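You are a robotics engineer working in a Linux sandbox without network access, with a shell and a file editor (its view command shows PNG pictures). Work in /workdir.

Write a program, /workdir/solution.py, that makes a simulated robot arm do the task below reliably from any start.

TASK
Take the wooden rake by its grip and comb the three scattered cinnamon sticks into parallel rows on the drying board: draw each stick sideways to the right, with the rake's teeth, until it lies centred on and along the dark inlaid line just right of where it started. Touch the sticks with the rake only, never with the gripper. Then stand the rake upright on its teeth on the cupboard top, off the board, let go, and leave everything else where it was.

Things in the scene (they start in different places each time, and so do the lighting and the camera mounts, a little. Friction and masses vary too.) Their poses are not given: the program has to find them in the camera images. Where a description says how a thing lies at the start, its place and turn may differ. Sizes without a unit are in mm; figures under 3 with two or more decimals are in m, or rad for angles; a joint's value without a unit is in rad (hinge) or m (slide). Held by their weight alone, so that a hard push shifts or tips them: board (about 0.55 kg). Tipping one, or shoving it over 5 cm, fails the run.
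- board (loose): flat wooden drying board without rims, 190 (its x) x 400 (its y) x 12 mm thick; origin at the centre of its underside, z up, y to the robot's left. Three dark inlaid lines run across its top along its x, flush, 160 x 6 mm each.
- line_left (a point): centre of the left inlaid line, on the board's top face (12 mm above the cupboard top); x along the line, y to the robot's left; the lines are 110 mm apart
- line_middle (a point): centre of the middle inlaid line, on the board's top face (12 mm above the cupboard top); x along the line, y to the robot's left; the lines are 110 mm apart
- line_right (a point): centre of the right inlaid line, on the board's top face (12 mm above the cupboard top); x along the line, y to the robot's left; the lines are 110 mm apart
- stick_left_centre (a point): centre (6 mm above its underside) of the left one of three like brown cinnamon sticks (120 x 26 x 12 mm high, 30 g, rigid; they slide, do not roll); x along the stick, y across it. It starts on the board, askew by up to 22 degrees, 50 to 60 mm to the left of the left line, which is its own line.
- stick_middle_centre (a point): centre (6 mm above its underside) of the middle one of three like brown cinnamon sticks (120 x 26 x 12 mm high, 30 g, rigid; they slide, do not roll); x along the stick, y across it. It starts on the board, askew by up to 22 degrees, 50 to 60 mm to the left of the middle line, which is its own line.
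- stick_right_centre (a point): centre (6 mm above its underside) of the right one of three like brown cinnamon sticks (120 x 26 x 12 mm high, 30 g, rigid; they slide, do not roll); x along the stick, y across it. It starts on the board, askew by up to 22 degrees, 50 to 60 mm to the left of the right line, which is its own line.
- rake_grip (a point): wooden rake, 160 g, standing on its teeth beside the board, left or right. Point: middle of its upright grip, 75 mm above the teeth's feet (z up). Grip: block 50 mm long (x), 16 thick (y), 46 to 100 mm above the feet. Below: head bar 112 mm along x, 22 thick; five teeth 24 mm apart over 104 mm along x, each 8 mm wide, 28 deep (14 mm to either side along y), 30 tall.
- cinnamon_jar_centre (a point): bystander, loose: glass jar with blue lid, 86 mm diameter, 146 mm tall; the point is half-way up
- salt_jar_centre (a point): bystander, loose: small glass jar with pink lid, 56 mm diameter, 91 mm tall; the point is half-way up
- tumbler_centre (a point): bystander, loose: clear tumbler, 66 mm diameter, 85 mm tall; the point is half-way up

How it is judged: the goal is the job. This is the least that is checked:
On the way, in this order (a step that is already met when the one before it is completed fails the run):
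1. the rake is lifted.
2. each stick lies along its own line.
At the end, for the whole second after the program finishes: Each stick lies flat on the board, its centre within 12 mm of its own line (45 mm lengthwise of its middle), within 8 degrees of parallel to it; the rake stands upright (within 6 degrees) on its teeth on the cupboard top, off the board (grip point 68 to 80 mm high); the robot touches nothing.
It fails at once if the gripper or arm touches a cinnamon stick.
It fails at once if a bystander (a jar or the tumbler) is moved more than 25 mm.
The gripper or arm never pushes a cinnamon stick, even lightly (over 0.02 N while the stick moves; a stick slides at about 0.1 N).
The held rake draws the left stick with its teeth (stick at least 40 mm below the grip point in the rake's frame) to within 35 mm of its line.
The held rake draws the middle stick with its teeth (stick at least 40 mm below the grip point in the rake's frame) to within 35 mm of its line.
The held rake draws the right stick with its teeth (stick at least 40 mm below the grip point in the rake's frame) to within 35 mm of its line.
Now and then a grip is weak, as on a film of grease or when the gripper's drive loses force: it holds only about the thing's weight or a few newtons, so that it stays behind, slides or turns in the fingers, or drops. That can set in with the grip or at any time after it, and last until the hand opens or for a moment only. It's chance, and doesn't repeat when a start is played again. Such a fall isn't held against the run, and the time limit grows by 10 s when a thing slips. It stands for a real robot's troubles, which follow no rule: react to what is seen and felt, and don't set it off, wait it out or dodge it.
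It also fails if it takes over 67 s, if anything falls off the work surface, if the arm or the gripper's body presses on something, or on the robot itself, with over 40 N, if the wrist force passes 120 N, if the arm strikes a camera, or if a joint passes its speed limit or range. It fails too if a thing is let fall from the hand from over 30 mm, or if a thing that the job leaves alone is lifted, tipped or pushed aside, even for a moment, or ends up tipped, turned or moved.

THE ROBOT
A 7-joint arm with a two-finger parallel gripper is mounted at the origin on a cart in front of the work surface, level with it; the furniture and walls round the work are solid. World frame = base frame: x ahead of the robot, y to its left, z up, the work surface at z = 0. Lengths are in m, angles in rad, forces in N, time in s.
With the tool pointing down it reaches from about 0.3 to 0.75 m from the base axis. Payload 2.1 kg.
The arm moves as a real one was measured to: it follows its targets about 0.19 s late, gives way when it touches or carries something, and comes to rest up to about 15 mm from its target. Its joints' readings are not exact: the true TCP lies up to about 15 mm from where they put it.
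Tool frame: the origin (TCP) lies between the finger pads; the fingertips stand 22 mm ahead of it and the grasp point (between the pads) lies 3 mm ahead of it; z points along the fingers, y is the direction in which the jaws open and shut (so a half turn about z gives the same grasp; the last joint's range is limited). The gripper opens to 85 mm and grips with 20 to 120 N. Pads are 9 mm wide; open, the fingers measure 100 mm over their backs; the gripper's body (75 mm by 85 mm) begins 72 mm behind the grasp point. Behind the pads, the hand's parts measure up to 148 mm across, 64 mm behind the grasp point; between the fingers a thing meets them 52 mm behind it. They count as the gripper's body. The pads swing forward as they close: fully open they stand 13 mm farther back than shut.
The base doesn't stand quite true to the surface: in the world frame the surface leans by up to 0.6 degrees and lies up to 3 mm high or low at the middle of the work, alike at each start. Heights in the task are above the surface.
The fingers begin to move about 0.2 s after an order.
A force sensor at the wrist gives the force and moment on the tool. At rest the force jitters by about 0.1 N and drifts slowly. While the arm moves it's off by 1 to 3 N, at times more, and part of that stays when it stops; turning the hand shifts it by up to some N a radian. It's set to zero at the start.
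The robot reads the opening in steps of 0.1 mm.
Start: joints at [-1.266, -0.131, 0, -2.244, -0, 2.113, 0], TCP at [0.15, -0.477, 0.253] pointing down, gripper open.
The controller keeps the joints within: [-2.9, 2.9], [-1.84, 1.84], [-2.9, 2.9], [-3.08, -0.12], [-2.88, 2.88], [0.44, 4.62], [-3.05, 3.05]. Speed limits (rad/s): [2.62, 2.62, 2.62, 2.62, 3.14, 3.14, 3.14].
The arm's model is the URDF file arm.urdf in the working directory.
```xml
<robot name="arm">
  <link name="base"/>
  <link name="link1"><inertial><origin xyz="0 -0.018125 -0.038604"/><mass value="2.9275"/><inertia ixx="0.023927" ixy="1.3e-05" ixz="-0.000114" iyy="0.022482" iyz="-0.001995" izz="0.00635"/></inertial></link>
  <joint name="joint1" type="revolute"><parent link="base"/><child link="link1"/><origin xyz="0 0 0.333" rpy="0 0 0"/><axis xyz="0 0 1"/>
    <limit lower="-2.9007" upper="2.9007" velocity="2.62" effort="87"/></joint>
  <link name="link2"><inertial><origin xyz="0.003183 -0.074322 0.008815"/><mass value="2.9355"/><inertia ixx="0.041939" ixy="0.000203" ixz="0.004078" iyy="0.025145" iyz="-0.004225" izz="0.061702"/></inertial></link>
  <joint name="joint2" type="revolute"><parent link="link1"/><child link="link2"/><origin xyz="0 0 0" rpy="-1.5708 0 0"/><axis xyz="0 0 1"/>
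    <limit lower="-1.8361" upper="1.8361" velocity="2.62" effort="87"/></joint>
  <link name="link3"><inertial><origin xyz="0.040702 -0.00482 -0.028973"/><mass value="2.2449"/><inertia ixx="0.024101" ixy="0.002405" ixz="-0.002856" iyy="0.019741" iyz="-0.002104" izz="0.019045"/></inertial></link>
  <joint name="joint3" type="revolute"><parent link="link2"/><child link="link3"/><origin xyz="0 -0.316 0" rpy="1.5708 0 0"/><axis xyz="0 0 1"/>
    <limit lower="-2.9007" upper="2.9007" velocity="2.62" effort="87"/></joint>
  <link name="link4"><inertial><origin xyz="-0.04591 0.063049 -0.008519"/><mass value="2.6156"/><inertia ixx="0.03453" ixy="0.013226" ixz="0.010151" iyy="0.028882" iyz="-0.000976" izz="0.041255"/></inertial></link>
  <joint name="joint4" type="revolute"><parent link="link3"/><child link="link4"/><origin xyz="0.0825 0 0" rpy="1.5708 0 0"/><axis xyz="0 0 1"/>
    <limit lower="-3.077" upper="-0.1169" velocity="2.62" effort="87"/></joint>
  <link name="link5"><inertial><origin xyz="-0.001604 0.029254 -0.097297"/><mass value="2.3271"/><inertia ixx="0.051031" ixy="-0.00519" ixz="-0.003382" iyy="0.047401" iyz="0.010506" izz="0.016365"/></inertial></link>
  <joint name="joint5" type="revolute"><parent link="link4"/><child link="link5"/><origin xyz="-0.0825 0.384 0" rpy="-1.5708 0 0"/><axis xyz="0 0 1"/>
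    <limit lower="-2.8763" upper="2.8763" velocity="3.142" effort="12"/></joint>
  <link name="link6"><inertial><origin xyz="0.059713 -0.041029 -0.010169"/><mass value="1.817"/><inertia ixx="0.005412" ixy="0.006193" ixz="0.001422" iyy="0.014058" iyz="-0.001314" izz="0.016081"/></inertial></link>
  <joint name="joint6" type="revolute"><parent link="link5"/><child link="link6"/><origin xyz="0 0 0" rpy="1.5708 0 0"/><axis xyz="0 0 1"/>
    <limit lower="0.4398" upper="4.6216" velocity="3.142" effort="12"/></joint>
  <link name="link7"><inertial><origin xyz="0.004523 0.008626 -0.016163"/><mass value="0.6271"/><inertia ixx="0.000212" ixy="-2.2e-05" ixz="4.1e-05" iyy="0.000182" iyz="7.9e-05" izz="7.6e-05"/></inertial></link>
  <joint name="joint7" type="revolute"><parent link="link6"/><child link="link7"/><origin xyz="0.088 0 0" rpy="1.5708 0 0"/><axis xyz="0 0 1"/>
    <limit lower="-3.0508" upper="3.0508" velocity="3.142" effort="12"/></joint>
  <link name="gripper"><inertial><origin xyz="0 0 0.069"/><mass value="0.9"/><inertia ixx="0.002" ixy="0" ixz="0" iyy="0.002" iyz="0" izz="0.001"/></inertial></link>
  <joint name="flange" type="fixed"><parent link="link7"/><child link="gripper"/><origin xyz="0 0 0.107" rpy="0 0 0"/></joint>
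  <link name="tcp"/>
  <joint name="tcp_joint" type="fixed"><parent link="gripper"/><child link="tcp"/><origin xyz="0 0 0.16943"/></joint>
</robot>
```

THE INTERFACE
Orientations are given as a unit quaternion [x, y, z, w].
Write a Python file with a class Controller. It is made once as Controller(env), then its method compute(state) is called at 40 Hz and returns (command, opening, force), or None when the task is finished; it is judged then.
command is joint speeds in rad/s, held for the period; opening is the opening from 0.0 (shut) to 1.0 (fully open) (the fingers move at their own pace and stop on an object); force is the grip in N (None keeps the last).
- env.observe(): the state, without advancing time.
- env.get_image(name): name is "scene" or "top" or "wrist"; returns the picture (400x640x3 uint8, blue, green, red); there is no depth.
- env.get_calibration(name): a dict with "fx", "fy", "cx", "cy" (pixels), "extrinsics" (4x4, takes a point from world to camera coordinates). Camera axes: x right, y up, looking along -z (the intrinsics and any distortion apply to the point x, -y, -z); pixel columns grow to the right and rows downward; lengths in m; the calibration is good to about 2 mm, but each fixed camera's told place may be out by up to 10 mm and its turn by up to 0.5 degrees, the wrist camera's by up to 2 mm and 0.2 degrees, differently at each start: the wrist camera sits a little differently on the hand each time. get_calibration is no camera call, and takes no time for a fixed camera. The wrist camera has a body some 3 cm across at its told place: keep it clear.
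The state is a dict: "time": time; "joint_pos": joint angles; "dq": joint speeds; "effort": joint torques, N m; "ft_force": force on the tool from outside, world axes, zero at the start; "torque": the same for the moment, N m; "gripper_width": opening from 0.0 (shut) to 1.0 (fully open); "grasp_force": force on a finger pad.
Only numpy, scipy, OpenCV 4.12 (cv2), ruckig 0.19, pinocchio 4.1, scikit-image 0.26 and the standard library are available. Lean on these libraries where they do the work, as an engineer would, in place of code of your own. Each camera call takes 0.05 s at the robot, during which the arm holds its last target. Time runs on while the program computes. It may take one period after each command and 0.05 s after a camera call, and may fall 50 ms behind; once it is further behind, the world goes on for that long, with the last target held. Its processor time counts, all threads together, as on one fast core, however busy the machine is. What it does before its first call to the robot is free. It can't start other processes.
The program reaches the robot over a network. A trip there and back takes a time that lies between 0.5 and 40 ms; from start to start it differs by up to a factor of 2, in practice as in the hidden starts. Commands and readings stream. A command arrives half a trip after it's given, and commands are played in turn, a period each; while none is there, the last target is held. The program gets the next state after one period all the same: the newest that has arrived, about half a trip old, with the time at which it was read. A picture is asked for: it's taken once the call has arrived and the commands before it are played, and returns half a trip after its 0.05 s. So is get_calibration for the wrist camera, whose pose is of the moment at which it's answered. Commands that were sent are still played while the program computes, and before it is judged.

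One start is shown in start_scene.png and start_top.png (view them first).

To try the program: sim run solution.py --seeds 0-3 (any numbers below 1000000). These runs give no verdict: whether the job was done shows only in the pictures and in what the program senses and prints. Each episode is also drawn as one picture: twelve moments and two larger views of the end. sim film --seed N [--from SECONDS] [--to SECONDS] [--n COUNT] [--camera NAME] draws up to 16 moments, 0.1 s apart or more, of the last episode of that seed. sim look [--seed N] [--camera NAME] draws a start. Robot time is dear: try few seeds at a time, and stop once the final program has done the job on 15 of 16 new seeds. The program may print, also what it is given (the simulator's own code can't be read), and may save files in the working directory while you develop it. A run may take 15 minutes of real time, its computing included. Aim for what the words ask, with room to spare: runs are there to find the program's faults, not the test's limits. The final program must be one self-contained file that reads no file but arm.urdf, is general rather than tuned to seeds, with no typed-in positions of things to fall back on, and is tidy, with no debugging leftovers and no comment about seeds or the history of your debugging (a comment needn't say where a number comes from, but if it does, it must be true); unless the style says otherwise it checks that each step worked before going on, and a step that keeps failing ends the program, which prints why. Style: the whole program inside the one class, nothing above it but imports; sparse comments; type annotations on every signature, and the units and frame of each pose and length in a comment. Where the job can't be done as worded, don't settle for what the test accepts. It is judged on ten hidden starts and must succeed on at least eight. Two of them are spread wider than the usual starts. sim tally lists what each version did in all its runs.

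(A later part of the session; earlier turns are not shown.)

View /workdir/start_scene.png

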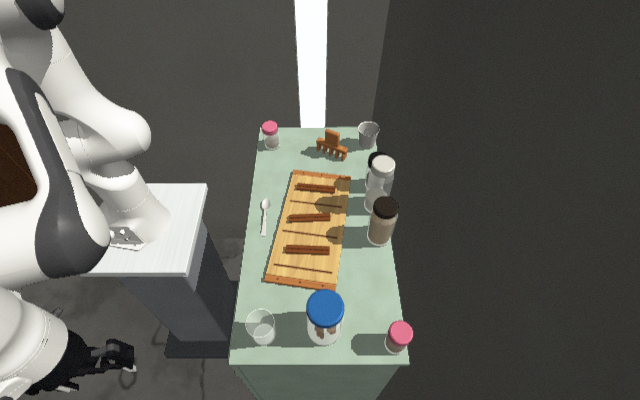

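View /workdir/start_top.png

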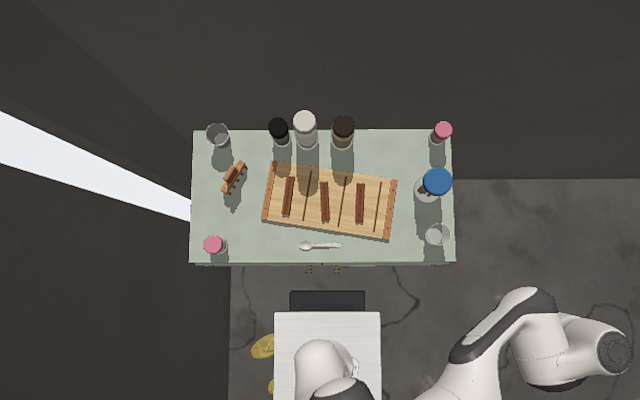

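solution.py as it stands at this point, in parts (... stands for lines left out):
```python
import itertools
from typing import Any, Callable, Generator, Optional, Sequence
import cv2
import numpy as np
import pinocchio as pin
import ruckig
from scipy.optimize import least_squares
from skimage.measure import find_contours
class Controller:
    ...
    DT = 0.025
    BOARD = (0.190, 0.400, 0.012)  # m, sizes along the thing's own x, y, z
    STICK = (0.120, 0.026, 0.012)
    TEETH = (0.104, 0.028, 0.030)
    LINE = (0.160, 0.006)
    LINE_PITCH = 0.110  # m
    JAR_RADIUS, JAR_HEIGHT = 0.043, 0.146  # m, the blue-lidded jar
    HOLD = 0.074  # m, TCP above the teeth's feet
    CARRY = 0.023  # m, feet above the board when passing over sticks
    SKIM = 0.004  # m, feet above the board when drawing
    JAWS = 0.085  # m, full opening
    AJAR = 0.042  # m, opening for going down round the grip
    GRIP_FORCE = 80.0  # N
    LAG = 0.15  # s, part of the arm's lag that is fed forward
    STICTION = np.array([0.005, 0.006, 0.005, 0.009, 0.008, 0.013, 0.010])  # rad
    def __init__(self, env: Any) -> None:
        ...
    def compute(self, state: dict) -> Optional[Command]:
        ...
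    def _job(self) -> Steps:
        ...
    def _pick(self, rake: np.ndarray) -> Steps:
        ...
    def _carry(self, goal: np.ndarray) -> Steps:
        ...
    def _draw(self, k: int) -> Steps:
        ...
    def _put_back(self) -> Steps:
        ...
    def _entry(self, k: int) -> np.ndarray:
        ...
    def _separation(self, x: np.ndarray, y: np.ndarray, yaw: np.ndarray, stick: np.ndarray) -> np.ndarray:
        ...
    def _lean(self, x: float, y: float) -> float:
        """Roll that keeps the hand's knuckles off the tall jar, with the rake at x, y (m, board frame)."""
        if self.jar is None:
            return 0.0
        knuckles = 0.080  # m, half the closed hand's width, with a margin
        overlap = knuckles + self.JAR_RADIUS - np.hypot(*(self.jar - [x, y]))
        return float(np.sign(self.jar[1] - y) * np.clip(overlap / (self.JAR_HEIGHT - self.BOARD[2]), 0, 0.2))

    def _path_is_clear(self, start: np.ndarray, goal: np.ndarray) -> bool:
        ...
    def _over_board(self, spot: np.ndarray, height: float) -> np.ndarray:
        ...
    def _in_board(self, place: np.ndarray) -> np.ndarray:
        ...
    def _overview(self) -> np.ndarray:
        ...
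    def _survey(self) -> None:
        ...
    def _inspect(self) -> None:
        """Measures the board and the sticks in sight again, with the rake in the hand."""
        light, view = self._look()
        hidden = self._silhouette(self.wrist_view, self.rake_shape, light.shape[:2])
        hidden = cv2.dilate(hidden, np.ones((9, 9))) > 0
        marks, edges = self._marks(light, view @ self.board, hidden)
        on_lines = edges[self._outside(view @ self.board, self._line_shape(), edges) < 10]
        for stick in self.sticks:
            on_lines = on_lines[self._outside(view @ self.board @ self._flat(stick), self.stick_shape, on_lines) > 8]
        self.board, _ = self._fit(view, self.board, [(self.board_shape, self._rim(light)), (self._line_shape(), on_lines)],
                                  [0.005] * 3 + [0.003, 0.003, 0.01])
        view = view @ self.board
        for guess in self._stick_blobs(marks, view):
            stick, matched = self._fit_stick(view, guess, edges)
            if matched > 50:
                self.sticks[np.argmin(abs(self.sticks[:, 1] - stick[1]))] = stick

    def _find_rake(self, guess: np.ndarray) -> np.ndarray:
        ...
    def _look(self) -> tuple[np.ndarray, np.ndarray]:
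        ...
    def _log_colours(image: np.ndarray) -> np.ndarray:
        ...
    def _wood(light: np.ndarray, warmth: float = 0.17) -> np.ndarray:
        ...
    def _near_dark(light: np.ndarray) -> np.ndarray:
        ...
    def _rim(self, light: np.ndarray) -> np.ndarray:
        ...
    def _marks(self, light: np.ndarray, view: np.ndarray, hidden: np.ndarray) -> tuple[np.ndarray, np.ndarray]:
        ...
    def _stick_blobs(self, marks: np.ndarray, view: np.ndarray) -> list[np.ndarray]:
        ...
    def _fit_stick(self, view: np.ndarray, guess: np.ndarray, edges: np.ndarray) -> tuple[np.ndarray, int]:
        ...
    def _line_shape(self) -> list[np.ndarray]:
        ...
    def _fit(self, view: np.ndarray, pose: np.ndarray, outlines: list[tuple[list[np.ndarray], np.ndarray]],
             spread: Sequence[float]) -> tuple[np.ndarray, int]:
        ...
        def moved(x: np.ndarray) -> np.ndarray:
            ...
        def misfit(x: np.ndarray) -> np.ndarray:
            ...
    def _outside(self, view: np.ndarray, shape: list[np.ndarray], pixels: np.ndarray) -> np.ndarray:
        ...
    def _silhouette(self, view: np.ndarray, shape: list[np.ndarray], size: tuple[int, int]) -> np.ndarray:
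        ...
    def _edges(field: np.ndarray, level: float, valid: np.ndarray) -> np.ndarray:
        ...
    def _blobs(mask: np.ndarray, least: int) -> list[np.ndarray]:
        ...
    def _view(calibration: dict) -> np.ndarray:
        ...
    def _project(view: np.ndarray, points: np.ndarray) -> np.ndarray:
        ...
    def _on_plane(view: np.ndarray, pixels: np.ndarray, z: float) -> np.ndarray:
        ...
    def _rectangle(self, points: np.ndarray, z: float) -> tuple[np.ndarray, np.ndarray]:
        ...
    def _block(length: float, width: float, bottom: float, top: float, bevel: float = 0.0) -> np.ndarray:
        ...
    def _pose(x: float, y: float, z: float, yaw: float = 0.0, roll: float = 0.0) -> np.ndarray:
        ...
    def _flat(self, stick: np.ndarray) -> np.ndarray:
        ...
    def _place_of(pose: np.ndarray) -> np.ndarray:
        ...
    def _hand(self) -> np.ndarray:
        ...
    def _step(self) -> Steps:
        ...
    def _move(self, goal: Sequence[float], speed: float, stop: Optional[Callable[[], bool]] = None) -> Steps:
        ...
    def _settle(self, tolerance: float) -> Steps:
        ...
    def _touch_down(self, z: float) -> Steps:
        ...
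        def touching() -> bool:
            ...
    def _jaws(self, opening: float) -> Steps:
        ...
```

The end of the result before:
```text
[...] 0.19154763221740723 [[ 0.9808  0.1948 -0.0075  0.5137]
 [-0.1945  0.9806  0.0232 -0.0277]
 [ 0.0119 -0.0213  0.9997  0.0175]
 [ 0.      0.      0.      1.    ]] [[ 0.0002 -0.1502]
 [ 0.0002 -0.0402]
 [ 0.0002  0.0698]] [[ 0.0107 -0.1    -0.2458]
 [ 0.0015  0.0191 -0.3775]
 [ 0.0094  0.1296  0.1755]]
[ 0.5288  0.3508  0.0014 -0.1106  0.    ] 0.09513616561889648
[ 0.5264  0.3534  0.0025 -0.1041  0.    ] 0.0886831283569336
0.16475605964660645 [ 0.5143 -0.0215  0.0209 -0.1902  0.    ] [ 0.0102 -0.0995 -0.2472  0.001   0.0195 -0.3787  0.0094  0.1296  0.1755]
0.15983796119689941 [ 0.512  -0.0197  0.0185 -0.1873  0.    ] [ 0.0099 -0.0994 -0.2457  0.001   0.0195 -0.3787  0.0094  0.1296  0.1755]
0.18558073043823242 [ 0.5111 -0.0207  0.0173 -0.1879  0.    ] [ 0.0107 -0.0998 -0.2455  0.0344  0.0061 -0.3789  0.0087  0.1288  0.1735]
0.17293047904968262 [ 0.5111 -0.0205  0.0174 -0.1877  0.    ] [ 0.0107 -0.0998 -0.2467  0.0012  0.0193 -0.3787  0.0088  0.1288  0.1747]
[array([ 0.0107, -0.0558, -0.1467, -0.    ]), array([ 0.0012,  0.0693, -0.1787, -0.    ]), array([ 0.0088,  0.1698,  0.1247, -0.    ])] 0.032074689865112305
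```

```bash
cd /workdir; python - <<'E'
s=open('solution.py').read()
s=s.replace("knuckles = 0.080","knuckles = 0.074")
s=s.replace("""            stick, matched = self._fit_stick(view, guess, edges)
            if matched > 50:
                self.sticks[np.argmin(abs(self.sticks[:, 1] - stick[1]))] = stick
""","""            k = np.argmin(abs(self.sticks[:, 1] - guess[1]))
            stick, matched = self._fit_stick(view, guess, edges)
            if abs(stick[0] - self.sticks[k, 0]) > 0.010:  # what looks like its end may be something's edge
                slide = (self.sticks[k, 0] - stick[0]) * np.array([1, np.tan(stick[2]), 0])
                if self._fit_stick(view, stick + slide, edges)[1] > matched - 6:
                    stick = stick + slide
            if matched > 50:
                self.sticks[k] = stick
""")
open('solution.py','w').write(s)
E
cat > go.sh <<'E'
cat solution.py dbg_tail.py $2 > dbg.py; sim run dbg.py --seeds $1
E
sh go.sh 0-1
```

```text
seed 0: ran (49.23 s, 0.27 s of it while the program computed)
  peaks (forces smoothed over 0.04 s; joint_speed as a share of its limit): {'wrist_N': 8.13, 'joint_speed': 0.51}
  printed:
    0.0 top [ 0.5083 -0.0158  0.012  -0.2003  0.    ] [ 0.5197  0.3555  0.     -0.0995  0.    ] [ 0.0222 -0.3283]
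    2.6 survey [ 0.5127 -0.0281  0.0168 -0.1947  0.    ] [-0.0087  0.0227  0.9997] [ 0.0001 -0.0401] [ 11.  -99.9 -14.1   1.7  19.3 -21.7   9.8 129.6  10. ]
    5.2 rake [ 0.5253  0.3512  0.0028 -0.1122  0.    ] d [  3.2   8.3   6.4 -18.3   0. ]
    11.5 clear True
    15.8 insp [ 0.5109 -0.0233  0.0163 -0.1897] [ 10.5  50.5 -14.1   1.1  59.4 -21.7   9.   59.1  10. ] None 0.23
    18.6 touch -0.004861790861078363 roll 0.0
    23.0 insp [ 0.5097 -0.0231  0.0155 -0.186 ] [  3.1  -6.7   0.9   1.1  59.4 -21.7   9.   58.9  10. ] None 0.2
    25.5 insp [ 0.5127 -0.0213  0.0181 -0.1883] [  4.3  -8.4   0.3   1.2  59.9 -21.7   9.5  59.3  10. ] None 0.26
    27.8 touch -0.004642029880253171 roll 0.0
    32.3 insp [ 0.5114 -0.0213  0.0169 -0.1858] [ 3.2 -7.1  1.  -6.6 -4.9  1.3  9.3 59.2 10. ] None 0.2
    34.8 insp [ 0.5139 -0.0197  0.0206 -0.1899] [ 3.2 -7.1  1.  -6.8 -4.4  1.1  8.8 59.1  9.9] None 0.23
    37.4 touch -0.005567144016764027 roll 0.0
    41.3 insp [ 0.5133 -0.0208  0.0194 -0.1891] [ 3.2 -7.1  1.  -6.8 -4.7  1.3  9.8  5.6  3. ] None 0.14
    41.3 clear True
    45.2 touch -0.00027612492358696037 roll 0.0
    47.7 rake [ 0.5165  0.3416  0.0039 -0.0972  0.    ] d [-8.9 -9.7  1.  14.9  0. ]
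    d/r17161034134.pkl
seed 1: ran (46.43 s, 0.21 s of it while the program computed)
  peaks (forces smoothed over 0.04 s; joint_speed as a share of its limit): {'wrist_N': 15.88, 'joint_speed': 0.48}
  printed:
    0.0 top [0.4874 0.0675 0.012  0.1764 0.    ] [ 0.5444 -0.2527  0.     -0.1802  0.    ] [0.0252 0.267 ]
    3.4 survey [0.5069 0.0428 0.0164 0.1768 0.    ] [-0.0142  0.0159  0.9998] [ 0.0008 -0.0405] [ -4.4 -92.5  -2.   20.7  11.1   1.6   6.2 124.3  -4.2]
    5.6 rake [ 0.5579 -0.2807  0.0074 -0.1857  0.    ] d [-6.2 -3.2 -2.9 -5.8  0. ]
    11.9 clear True
    15.5 insp [0.5031 0.0489 0.0159 0.1856] [-5.8 57.9 -2.1  1.  50.1  1.5 -6.4 54.5 -4.2] None 0.25
    16.6 touch 0.0024052753514639848 roll 0.0
    20.8 insp [0.5038 0.0471 0.0158 0.1871] [-1.5 -3.5  0.4  0.8 50.2  1.5 -6.7 54.2 -4.1] None 0.19
    23.1 insp [0.5049 0.0498 0.0172 0.1843] [-2.1 -4.2  0.5  0.6 50.7  1.6 -6.4 55.1 -4.1] None 0.22
    24.9 touch 0.00412101159930486 roll 0.0
    29.1 insp [0.5043 0.0492 0.0168 0.1879] [-1.8 -4.   0.6  7.7 -7.6  0.2 -6.7 54.8 -4.2] None 0.21
    31.5 insp [0.5049 0.0514 0.0192 0.1839] [-1.8 -4.   0.6  7.8 -7.3  0.2 -6.3 54.6 -4. ] None 0.2
    33.5 touch 0.003734648936251979 roll 0.06
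    37.7 insp [0.5057 0.0498 0.0182 0.1865] [-1.8 -4.   0.6  7.6 -7.5  0.3 -2.5 -7.4 -0.3] None 0.2
    37.7 clear True
    42.4 touch 0.00020769754877661244 roll -0.0
    44.9 rake [ 0.5497 -0.2845  0.0018 -0.1941  0.    ] d [-8.2 -3.8 -5.7 -8.4  0. ]
    d/r17157576696.pkl
seed 0 drawn, picture: /workdir/pics/film_4_0.png
seed 1 drawn, picture: /workdir/pics/film_4_1.png
2 run
```

View /workdir/pics/film_4_0.png

```bash
cd /workdir; cat > show.py <<'E'
import sys,pickle,cv2,numpy as np
D=pickle.load(open(sys.argv[1],'rb')); W=[s for s in D['shots'] if s[0]=='wrist']
idx=[int(i) for i in sys.argv[2].split(',')] if len(sys.argv)>2 else range(len(W))
w=[cv2.putText(W[i][1].copy(),f"{i} t={W[i][2]['time']:.1f}",(5,20),0,.6,(0,255,255),2) for i in idx]
while len(w)%3: w.append(w[0]*0)
cv2.imwrite('m.png',np.vstack([np.hstack(w[i:i+3]) for i in range(0,len(w),3)]))
E
cat > trk.py <<'E'
import sys,pickle,numpy as np
np.set_printoptions(precision=1,suppress=True,linewidth=200)
D=pickle.load(open(sys.argv[1],'rb'))
for st,p,qr,qs,H in D['log'][::int(sys.argv[4])]:
    if float(sys.argv[2])<st['time']<float(sys.argv[3]): print(f"{st['time']:.2f}",p[:3]*1000,(H[:3,3]-p[:3])*1000,np.r_[H[:2,2],np.arctan2(H[1,0],H[0,0])-p[3]]*57.3,st['ft_force'],round(st['gripper_width']*85,1),round(st['grasp_force'],1))
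E
python show.py d/r17161034134.pkl; python trk.py d/r17161034134.pkl 5 24 5
```

View /workdir/m.png

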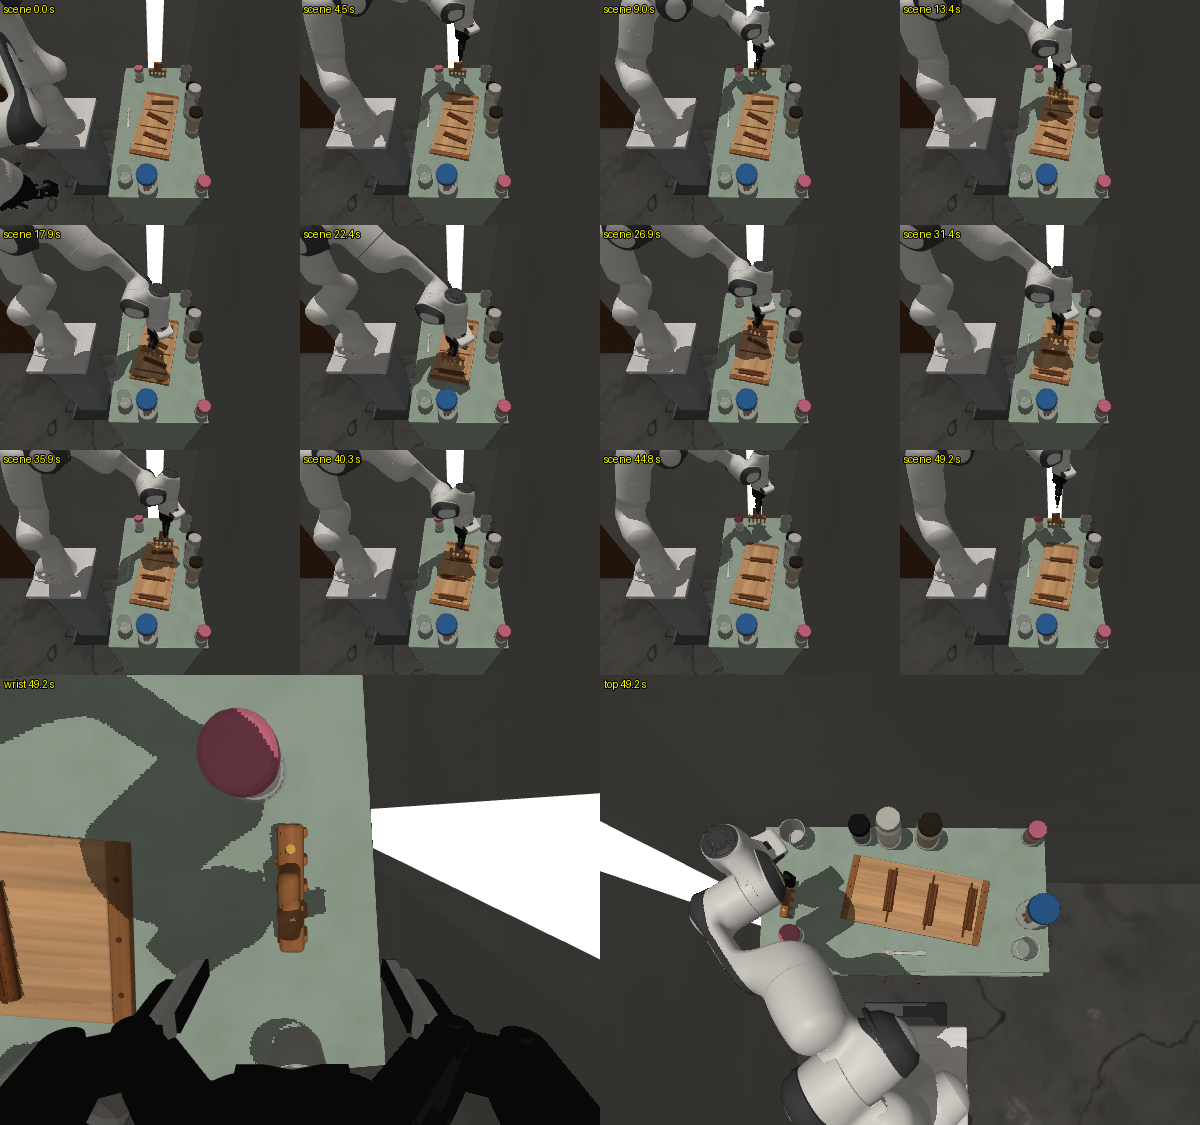

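```text
5.08 [534.8 316.6 111.5] [-2.8  0.7  2. ] [0.2 0.2 0.1] [-2.9 -1.1 -0.1] 85.0 0.0
5.30 [534.5 317.7 110.2] [-3.   0.5  2.8] [0.2 0.2 0.2] [-2.8 -1.2 -0.2] 85.0 0.0
5.42 [532.7 324.3 101.8] [-1.3 -6.1 10.6] [0.3 0.2 0.4] [-3.  -1.5  0.2] 85.0 0.0
5.55 [529.5 335.9  87.2] [  2.2 -14.5  21.4] [0.2 0.1 0.9] [-2.6 -1.8  1.4] 70.5 0.0
5.67 [526.6 346.5  73.9] [  5.4 -12.3  22. ] [-0.3 -0.3  1. ] [-1.9 -1.7  1.2] 51.7 0.0
5.80 [525.4 350.9  68.3] [ 0.7 -0.8  7.3] [-0.3 -0.3  0.9] [-2.8 -0.7 -0.4] 42.0 0.0
5.92 [525.3 351.2  67.8] [-4.7  9.2 -7.7] [ 0.1 -0.1  0.9] [-3.  -0.2 -0.8] 42.0 0.0
6.05 [525.3 351.2  67.8] [ -3.7  10.5 -10.2] [ 0.1 -0.1  0.8] [-3.4 -0.8 -0.6] 42.0 0.0
6.17 [525.3 351.2  67.8] [ 2.8  9.1 -6.4] [-0.4 -0.3  0.4] [-3.  -0.9  0.5] 42.0 0.0
6.30 [525.3 351.2  67.8] [ 8.1  6.2 -3.7] [-0.7 -0.4 -0.1] [-3.  -1.1  0.1] 42.0 0.0
6.42 [525.3 351.2  67.8] [10.4  3.5 -2.6] [-0.8 -0.4 -0.4] [-3.  -1.1 -0.3] 42.0 0.0
6.55 [525.3 351.2  67.8] [10.9  2.4 -2.1] [-0.8 -0.4 -0.5] [-3.  -1.2 -0.1] 42.0 0.0
6.67 [525.3 351.2  67.8] [ 9.4  1.4 -1.7] [-0.5 -0.3 -0.5] [-2.9 -0.6  0. ] 42.0 0.0
6.80 [525.3 351.2  67.8] [ 7.7  0.3 -0.9] [-0.3 -0.1 -0.5] [-3.1 -0.8 -0.2] 42.0 0.0
6.92 [525.3 351.2  67.8] [ 5.8 -0.3  0.1] [-0.1 -0.  -0.4] [-3.  -0.5 -0. ] 42.0 0.0
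7.05 [525.3 351.2  65.6] [ 3.7 -0.1  3.2] [-0.  -0.  -0.3] [-2.8 -1.2 -0.1] 42.0 0.0
7.17 [525.3 351.2  55.6] [ 1.1 -0.1 13.2] [ 0.1  0.  -0.2] [-2.8 -0.5  0.7] 42.0 0.0
7.30 [525.3 351.2  40.8] [-6.2 -3.8 21.3] [ 0.8  0.5 -0.1] [-2.5 -1.   0.8] 42.0 0.0
7.42 [525.3 351.2  25.8] [-16.2  -9.8  19.8] [ 1.7  1.1 -0.1] [-3.6 -0.7  0.4] 42.0 0.0
7.55 [525.3 351.2  11.7] [-20.4 -12.2  14.1] [ 2.   1.3 -0.1] [-2.7 -0.5  0.1] 42.0 0.2
7.67 [525.3 351.2   3.9] [-20.3 -11.8   5. ] [ 1.9  1.2 -0.1] [-3.3 -0.3  0. ] 42.0 0.3
7.80 [525.3 351.2   2.8] [-19.1 -10.9  -4.9] [ 1.8  1.1 -0. ] [-5.9 -0.7 15.2] 42.0 10.2
7.92 [525.3 351.2   2.8] [-17.   -8.9  -3.3] [1.6 1.  0. ] [-2.5 -0.8  0.2] 42.0 0.0
8.05 [525.3 351.2   2.8] [-15.3  -7.8  -2. ] [1.4 0.8 0. ] [-2.8 -0.6 -0.2] 42.0 0.0
8.18 [525.3 351.2   2.8] [-13.4  -6.5  -1. ] [1.1 0.7 0. ] [-3.  -0.8  0. ] 42.0 0.0
8.30 [525.3 351.2   2.8] [-11.2  -5.3  -0.6] [ 0.9  0.5 -0. ] [-2.9 -1.2  0.1] 42.0 0.0
8.43 [525.3 351.2   2.8] [-8.6 -4.3 -0.9] [ 0.6  0.3 -0. ] [-3.1 -1.2  0.2] 42.0 0.0
8.55 [525.3 351.2   2.8] [-6.2 -3.6 -1.9] [ 0.4  0.3 -0.1] [-2.9 -1.  -0.1] 42.0 0.0
8.68 [525.3 351.2   2.8] [-4.2 -2.9 -3. ] [ 0.3  0.2 -0.1] [-3.  -1.2 -0.3] 42.0 0.0
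8.80 [525.3 351.2   2.8] [-2.3 -1.9 -3.5] [ 0.2  0.2 -0.2] [-2.7 -1.  -0.2] 42.0 0.0
8.93 [525.3 351.2   2.8] [-0.4 -0.6 -3. ] [ 0.1  0.1 -0.1] [-3.  -1.1  0.1] 42.0 0.0
9.05 [525.3 351.2   2.8] [ 1.3  0.5 -1.8] [-0.1 -0.  -0.2] [-3.4 -1.5 -0.2] 42.0 0.0
9.18 [525.3 351.2   2.8] [ 2.4  1.3 -0.8] [-0.2 -0.1 -0.2] [-3.  -1.1  0. ] 27.4 0.0
9.30 [525.3 351.2   2.8] [ 3.2  1.8 -0.2] [-0.3 -0.2 -0.2] [-2.6 -1.2 -1.4] 14.1 77.9
9.52 [525.3 351.2   2.9] [ 3.2  1.7 -0.4] [-0.2 -0.2 -0.2] [-3.1 -1.3  0.1] 14.1 78.2
9.64 [525.3 351.2   6.4] [ 3.1  1.8 -3.9] [-0.2 -0.2 -0.2] [-2.9 -1.3  0.1] 14.1 78.2
9.77 [525.3 351.2  17.9] [  3.4   1.9 -15.1] [-0.3 -0.2 -0.2] [-3.2 -1.2 -2.3] 14.1 77.9
9.89 [525.3 351.2  32.8] [  3.8   2.2 -24.5] [-0.2 -0.2 -0.1] [-3.7 -1.4 -3.4] 14.1 77.9
10.02 [525.3 351.2  47.8] [  5.3   3.2 -22. ] [-0.3 -0.2 -0.1] [-3.5 -0.4 -3.5] 14.1 77.9
10.14 [525.3 351.2  59.3] [ 8.4  5.3 -9.6] [-0.6 -0.4 -0.1] [-2.4 -0.3 -2.2] 14.1 77.9
10.27 [525.3 351.2  62.8] [8.4 5.2 6.7] [-0.8 -0.5 -0. ] [-3.1 -1.1 -1. ] 14.1 77.9
10.39 [525.3 351.2  62.8] [ 7.4  4.6 15. ] [-0.8 -0.5 -0. ] [-3.1 -0.9 -0.9] 14.1 77.9
10.52 [525.3 351.2  62.8] [ 5.1  3.1 12.5] [-0.5 -0.3 -0. ] [-2.8 -0.9 -1.6] 14.1 78.0
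10.64 [525.3 351.2  62.8] [ 0.5 -0.   6.9] [ 0.  0. -0.] [-2.6 -1.9 -1.8] 14.1 78.0
10.77 [525.3 351.2  62.8] [-3.1 -2.4  1.7] [ 0.5  0.4 -0. ] [-3.3 -1.1 -1.7] 14.1 78.0
10.89 [525.3 351.2  62.8] [-5.2 -3.8 -1.8] [ 0.8  0.6 -0. ] [-2.8 -1.1 -1.7] 14.1 78.0
11.02 [525.3 351.2  62.8] [-5.7 -4.2 -3.2] [ 0.9  0.6 -0. ] [-2.7 -1.  -2.2] 14.1 78.0
11.14 [525.3 351.2  62.8] [-5.5 -4.  -3.2] [ 0.9  0.6 -0. ] [-3.2 -1.1 -1.9] 14.1 78.0
11.27 [525.3 351.2  62.8] [-4.1 -3.1 -2.8] [ 0.7  0.5 -0. ] [-3.2 -1.  -1.9] 14.1 78.0
11.49 [525.3 351.2  62.8] [-1.  -1.  -1.8] [ 0.2  0.1 -0. ] [-3.1 -0.9 -2.3] 14.1 77.9
11.62 [525.3 351.2  59.3] [-0.2 -0.5  1.9] [ 0.  0. -0.] [-3.1 -1.  -2.1] 14.1 77.9
11.74 [525.3 351.2  50.4] [ 0.5  0.  10.5] [-0.1 -0.  -0. ] [-2.8 -1.5 -0.9] 14.1 77.9
11.87 [525.3 351.2  42.7] [2.4 1.3 9.7] [-0.5 -0.3 -0. ] [-3.2 -1.  -0.7] 14.1 78.0
11.99 [525.3 351.2  41.1] [-0.7 -0.8 -6.4] [-0.2 -0.1 -0. ] [-2.8 -1.1 -2.5] 14.1 78.0
12.12 [525.3 350.6  41.1] [ -4.2  -2.5 -18.8] [0.3 0.2 0. ] [-2.6 -1.1 -3. ] 14.1 78.0
12.24 [525.1 343.9  41.1] [ -4.1   4.1 -19.5] [0.4 0.3 0.2] [-2.9 -0.8 -2.3] 14.1 78.0
12.37 [524.6 328.   41.1] [  0.2  19.7 -14.3] [-0.  -0.   0.6] [-3.7  0.5 -2.7] 14.1 78.0
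12.49 [523.9 304.6  41.1] [ 8.6 32.1 -6. ] [-0.5 -0.3  1.2] [-2.8  1.7 -1.3] 14.1 78.0
12.62 [523.2 279.6  41.1] [14.  30.3 -1.9] [-0.6 -0.3  1.3] [-3.   0.2 -0.9] 14.1 78.0
12.74 [522.5 254.6  41.1] [16.3 21.9 -1.7] [-0.5 -0.2  1.2] [-2.6 -1.5 -1.2] 14.1 78.0
12.87 [521.7 229.6  41.1] [16.1 17.  -2.2] [-0.4 -0.1  1.1] [-2.9 -1.4 -2. ] 14.1 78.0
12.99 [521.  204.6  41.1] [14.7 16.8 -2. ] [-0.5 -0.1  1. ] [-2.8 -1.5 -1.9] 14.1 78.0
13.12 [520.3 179.6  41.1] [13.1 18.3 -1.4] [-0.5 -0.1  1.1] [-3.3 -0.2 -1.6] 14.1 78.0
13.24 [519.5 154.6  41.1] [11.8 19.4 -0.5] [-0.6 -0.1  1.1] [-3.  -0.5 -2.4] 14.1 78.0
13.37 [518.8 129.6  41.1] [10.7 19.6  0.2] [-0.6 -0.1  1.1] [-2.5 -0.3 -2.2] 14.1 78.0
13.49 [518.1 104.6  41.1] [ 9.6 19.4  0.9] [-0.6 -0.1  1.1] [-3.4 -0.3 -2.1] 14.1 78.0
13.62 [517.3  79.6  41.1] [ 8.4 19.2  1.6] [-0.6 -0.1  1.1] [-3.  -0.3 -2.8] 14.1 78.0
13.74 [516.6  54.6  41.1] [ 7.  19.1  2.3] [-0.5 -0.   1.1] [-2.9 -0.5 -1.6] 14.1 78.0
13.87 [515.9  29.6  41.1] [ 5.3 19.2  2.9] [-0.5 -0.   1.2] [-3.2 -0.4 -1.6] 14.1 78.0
13.99 [515.1   4.6  41.1] [ 3.1 19.5  3. ] [-0.4  0.   1.2] [-3.1 -0.4 -0.8] 14.1 78.0
14.12 [514.4 -20.4  41.1] [ 0.8 20.   2.5] [-0.3  0.   1.2] [-2.4 -0.6 -1.5] 14.1 78.0
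14.24 [513.6 -45.4  41.1] [-1.1 20.6  1.8] [-0.2  0.   1.3] [-2.6 -0.6 -2. ] 14.1 78.0
14.37 [513.  -67.1  41.1] [-2.4 18.   1.6] [-0.1  0.   1.2] [-2.6 -0.4 -1.9] 14.1 78.0
14.49 [512.6 -80.2  41.1] [-4.4  7.6  1.8] [-0.2  0.   0.8] [-2.6 -0.9 -1.9] 14.1 78.0
14.62 [512.5 -84.4  41.1] [-4.5 -4.5  3.3] [-0.4  0.1  0.4] [-2.7 -2.1 -1.8] 14.1 78.0
14.74 [512.5 -84.6  41.1] [-3.  -7.8  3.9] [-0.5  0.1  0.3] [-2.7 -1.6 -2.1] 14.1 78.0
14.87 [512.5 -84.6  41.1] [-1.2 -1.7  3. ] [-0.5 -0.   1. ] [-2.7 -0.8 -2.3] 14.1 77.9
14.99 [512.5 -84.6  41.1] [0.2 4.2 1.7] [-0.4 -0.1  1.5] [-2.6 -0.2 -1.8] 14.1 78.0
15.12 [512.5 -84.6  41.1] [1.3 6.3 0.4] [-0.3 -0.1  1.6] [-2.7 -0.4 -1.7] 14.1 78.0
15.24 [512.5 -84.6  41.1] [ 2.1  6.4 -0.7] [-0.2 -0.1  1.4] [-2.4 -0.5 -1.8] 14.1 78.0
15.37 [512.5 -84.6  41.1] [ 2.7  5.5 -1.4] [-0.2 -0.1  1. ] [-2.5 -0.6 -2. ] 14.1 78.0
15.49 [512.5 -84.6  41.1] [ 2.8  3.6 -1.6] [-0.2 -0.1  0.6] [-2.8 -0.6 -1.8] 14.1 78.0
15.62 [512.5 -84.6  41.1] [ 2.6  1.5 -1.5] [-0.2 -0.   0.2] [-1.8 -0.7 -1.6] 14.1 78.0
15.90 [512.5 -84.5  41.1] [ 2.2 -1.4 -1.5] [-0.2  0.  -0.2] [-2.4 -0.3 -2. ] 14.1 78.0
16.02 [511.5 -81.9  40.8] [ 3.2 -3.9 -1.1] [-0.2  0.  -0.4] [-2.3 -0.4 -1.8] 14.1 78.0
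16.15 [510.6 -79.6  40.5] [ 4.3 -4.5 -0.8] [-0.2  0.  -0.3] [-2.4 -1.3 -2.2] 14.1 78.0
16.27 [510.6 -79.5  40.4] [ 4.2  2.6 -1.7] [-0.1  0.   0. ] [-2.2 -0.5 -1.8] 14.1 78.0
16.40 [510.6 -79.5  40.4] [ 3.   7.4 -2.9] [0.1 0.  0.1] [-2.9 -0.3 -1.9] 14.1 78.0
16.52 [510.6 -79.5  40.4] [ 2.1  7.3 -3.5] [ 0.2 -0.   0.1] [-2.3 -0.3 -1.8] 14.1 78.0
16.65 [510.6 -79.5  40.4] [ 1.6  5.5 -3.4] [ 0.2  0.  -0.1] [-2.4 -0.3 -2. ] 14.1 78.0
16.77 [510.6 -79.5  40.4] [ 1.3  3.7 -2.6] [ 0.1  0.1 -0.3] [-2.5 -0.4 -2. ] 14.1 78.0
16.90 [510.6 -79.5  40.4] [ 1.1  2.4 -1.3] [ 0.   0.1 -0.4] [-1.9 -0.5 -1.9] 14.1 78.0
17.02 [510.6 -79.5  40.4] [ 0.9  1.  -0. ] [-0.1  0.1 -0.6] [-2.4 -0.6 -1.6] 14.1 78.0
17.15 [510.6 -79.5  40.4] [ 0.5 -0.2  0.9] [-0.2  0.1 -0.7] [-2.6 -0.5 -1.6] 14.1 78.0
17.27 [510.6 -79.5  39.1] [ 0.  -1.1  2.5] [-0.2  0.1 -0.7] [-2.3 -0.5 -1.9] 14.1 78.0
17.40 [510.6 -79.5  33.5] [-0.7 -1.6  7.8] [-0.1  0.1 -0.6] [-2.3 -0.8 -1.6] 14.1 78.0
17.52 [510.6 -79.5  27.4] [-5.4 -0.8 10.3] [ 0.4 -0.  -0.3] [-2.5 -0.1 -2.1] 14.1 78.0
17.65 [510.6 -79.5  24.5] [-11.8   0.8   6. ] [ 1.2 -0.2 -0.1] [-2.7 -0.4 -2.3] 14.1 78.0
17.77 [510.6 -79.5  24.2] [-13.4   1.9  -0.1] [ 1.5 -0.2  0. ] [-2.6 -0.1 -2.3] 14.1 78.0
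17.90 [510.6 -79.5  22.4] [-12.8   2.3  -0.5] [ 1.5 -0.2  0.1] [-2.5 -0.1 -2.1] 14.1 78.0
18.02 [510.6 -79.5  20.5] [-10.2   2.2   1.4] [ 1.1 -0.2  0.2] [-2.3 -0.5 -1.4] 14.1 78.0
18.15 [510.6 -79.5  18.6] [-7.4  1.7  2.4] [ 0.7 -0.1  0.2] [-2.5 -0.5 -1.7] 14.1 78.0
18.27 [510.6 -79.5  16.7] [-5.   1.2  2.6] [ 0.3 -0.1  0.1] [-2.6 -0.6 -1.9] 14.1 78.0
18.40 [510.6 -79.5  14.9] [-2.5  0.7  2.2] [ 0.1 -0.   0.1] [-2.4 -0.6 -1.7] 14.1 78.0
18.52 [510.6 -79.5  13. ] [-0.4  0.3  1.6] [-0.1 -0.   0.1] [-2.5 -0.7 -1.4] 14.1 78.0
18.65 [510.6 -79.5  12. ] [1.2 0.  0.5] [-0.1 -0.   0.1] [-5.2  0.3  4.5] 14.1 79.0
18.77 [510.7 -79.8  14.4] [ 2.2  0.1 -1.8] [-0.2  0.   0.1] [-3.5 -0.4  0.4] 14.1 78.1
18.90 [510.8 -80.   16.6] [ 3.4 -0.  -3.2] [-0.3  0.   0.1] [-2.5 -0.5 -2.4] 14.1 77.9
19.02 [510.7 -80.3  16.6] [ 6.9 -0.8 -1. ] [-0.7  0.1  0. ] [-2.3 -0.8 -1.8] 14.1 77.9
19.15 [509.5 -84.7  16.7] [ 9.3  2.9 -0.3] [-0.8  0.1 -0.6] [-2.3 -0.4 -1.9] 14.1 77.9
19.27 [507.3 -92.2  16.8] [10.4  7.4 -0.5] [-0.7  0.1 -1.1] [-2.5  0.7 -1.9] 14.1 77.9
19.40 [505.2 -99.7  16.9] [ 8.5  4.4 -1.4] [-0.3  0.  -1.2] [-2.4 -0.7 -2.5] 14.1 78.0
19.52 [ 503.1 -107.2   17.1] [ 5.9 -0.2 -2.5] [-0.1 -0.  -1.2] [-2.3 -1.  -1.9] 14.1 78.1
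19.65 [ 500.9 -114.7   17.2] [ 3.8 -2.  -3.2] [ 0.1 -0.  -1.3] [-2.6 -0.3 -1.6] 14.1 78.1
19.77 [ 498.8 -122.2   17.4] [ 2.2 -1.1 -3. ] [ 0.1 -0.1 -1.2] [-2.5 -0.6 -1.9] 14.1 78.1
19.90 [ 496.6 -129.7   17.5] [ 0.9  1.1 -2.1] [ 0.1 -0.1 -1. ] [-3.  -0.6 -1.9] 14.1 78.0
20.02 [ 494.5 -137.2   17.6] [ 0.1  3.1 -0.9] [ 0.1 -0.  -0.9] [-2.6 -0.4 -1.9] 14.1 78.0
20.15 [ 492.6 -143.7   17.7] [-0.7  3.5  0.3] [ 0.  -0.  -0.7] [-2.4 -0.9 -1.6] 14.1 78.0
20.27 [ 492.2 -145.1   17.8] [-2.5 -1.7  1.2] [-0.  -0.   0.1] [-2.6 -1.4 -2. ] 14.1 78.0
20.40 [ 492.2 -145.1   17.8] [-3.6 -5.4  1.5] [-0.  -0.   0.3] [-2.9 -1.7 -1.8] 14.1 78.1
20.52 [ 492.2 -145.1   17.8] [-3.4 -4.8  1.5] [-0.  -0.   0.4] [-2.4 -1.2 -1.8] 14.1 78.1
20.65 [ 492.2 -145.1   17.8] [-3.  -3.4  1.5] [-0.  -0.   0.5] [-2.4 -1.  -2. ] 14.1 78.1
20.77 [ 492.2 -145.1   17.8] [-2.4 -1.5  1.5] [-0.  -0.   0.7] [-2.8 -0.9 -1.7] 14.1 78.1
20.90 [ 492.2 -145.1   17.8] [-1.9  0.2  1.5] [-0.  -0.   0.9] [-2.8 -0.9 -2.1] 14.1 78.1
21.02 [ 492.2 -145.1   17.8] [-1.6  1.2  1.5] [-0. -0.  1.] [-2.9 -0.6 -1.9] 14.1 78.1
21.15 [ 492.2 -145.1   17.8] [-1.5  1.6  1.5] [-0.  -0.   0.8] [-2.7 -0.7 -1.8] 14.1 78.1
21.27 [ 492.2 -145.1   17.8] [-1.5  1.6  1.5] [-0.  -0.   0.5] [-2.8 -0.7 -1.6] 14.1 78.1
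21.40 [ 492.3 -144.6   18.4] [-1.6  1.   0.9] [-0.  -0.   0.2] [-2.7 -0.5 -1.6] 14.1 78.1
21.52 [ 493.1 -139.9   24.3] [-2.4 -3.7 -5. ] [-0. -0.  0.] [-2.9 -0.6 -1.9] 14.1 78.1
21.65 [ 494.3 -133.1   32.7] [ -3.7  -7.  -13. ] [ 0.2 -0.1 -0.3] [-3.2 -1.1 -2.6] 14.1 78.0
21.77 [ 494.8 -130.1   36.4] [ -1.5   0.4 -11.1] [ 0.5 -0.1 -0.6] [-2.5 -0.2 -2.4] 14.1 78.0
21.90 [ 494.9 -130.    36.5] [ 3.8  9.1 -1.8] [ 0.2 -0.1 -0.6] [-2.3  0.3 -1. ] 14.1 78.0
22.02 [ 494.9 -130.    36.5] [6.  9.8 3.1] [-0.2  0.  -0.5] [-2.8 -0.4 -1.5] 14.1 78.0
22.15 [ 494.9 -130.    36.5] [5.6 7.5 3.7] [-0.2  0.1 -0.8] [-2.8 -0.4 -2.2] 14.1 78.0
22.27 [ 494.9 -130.    36.5] [4.7 4.6 3.7] [-0.2  0.1 -1.1] [-2.9 -0.6 -1.9] 14.1 78.0
22.40 [ 494.9 -130.    36.5] [3.5 2.1 3.4] [-0.1  0.1 -1.4] [-2.7 -0.3 -1.7] 14.1 78.0
22.52 [ 494.9 -130.    36.5] [1.6 0.3 2.5] [ 0.   0.  -1.6] [-2.4 -0.5 -1.8] 14.1 78.0
22.65 [ 494.9 -130.    36.5] [-0.5 -0.7  1.3] [ 0.2 -0.  -1.6] [-2.8 -0.9 -1.8] 14.1 78.0
22.77 [ 494.9 -130.    36.5] [-2.1 -1.   0.3] [ 0.3 -0.1 -1.4] [-2.5 -0.8 -2.1] 14.1 78.0
23.04 [ 494.9 -129.9   36.5] [-3.1 -1.  -0.3] [ 0.4 -0.1 -0.7] [-2.4 -0.7 -1.6] 14.1 78.0
23.17 [ 495.4 -126.5   36.5] [-3.7 -4.5 -0.3] [ 0.4 -0.1 -0.3] [-2.5 -0.8 -1.7] 14.1 78.0
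23.29 [ 497.4 -114.3   36.6] [ -5.5 -16.   -0.4] [ 0.4 -0.1  0.7] [-2.6 -1.2 -1.6] 14.1 78.0
23.42 [500.9 -93.2  36.6] [ -8.1 -29.8  -1.1] [ 0.5 -0.1  2.2] [-3.  -2.2 -1.6] 14.1 78.0
23.54 [504.9 -68.4  36.8] [ -8.5 -33.5  -1.9] [ 0.6 -0.2  2.8] [-2.3 -1.6 -2.1] 14.1 78.0
23.67 [509.  -43.4  36.9] [ -7.2 -26.3  -2.1] [ 0.6 -0.2  3. ] [-4.  -0.2 -2.3] 14.1 78.0
23.79 [513.1 -18.4  37. ] [ -7.8 -19.7  -2.2] [ 0.6 -0.1  3.2] [-1.8  0.7 -1.6] 14.1 78.0
23.92 [517.2   6.5  37.1] [ -7.9 -18.9  -0.6] [ 0.4 -0.1  3.1] [-2.2 -0.8 -2.5] 14.1 78.1
```

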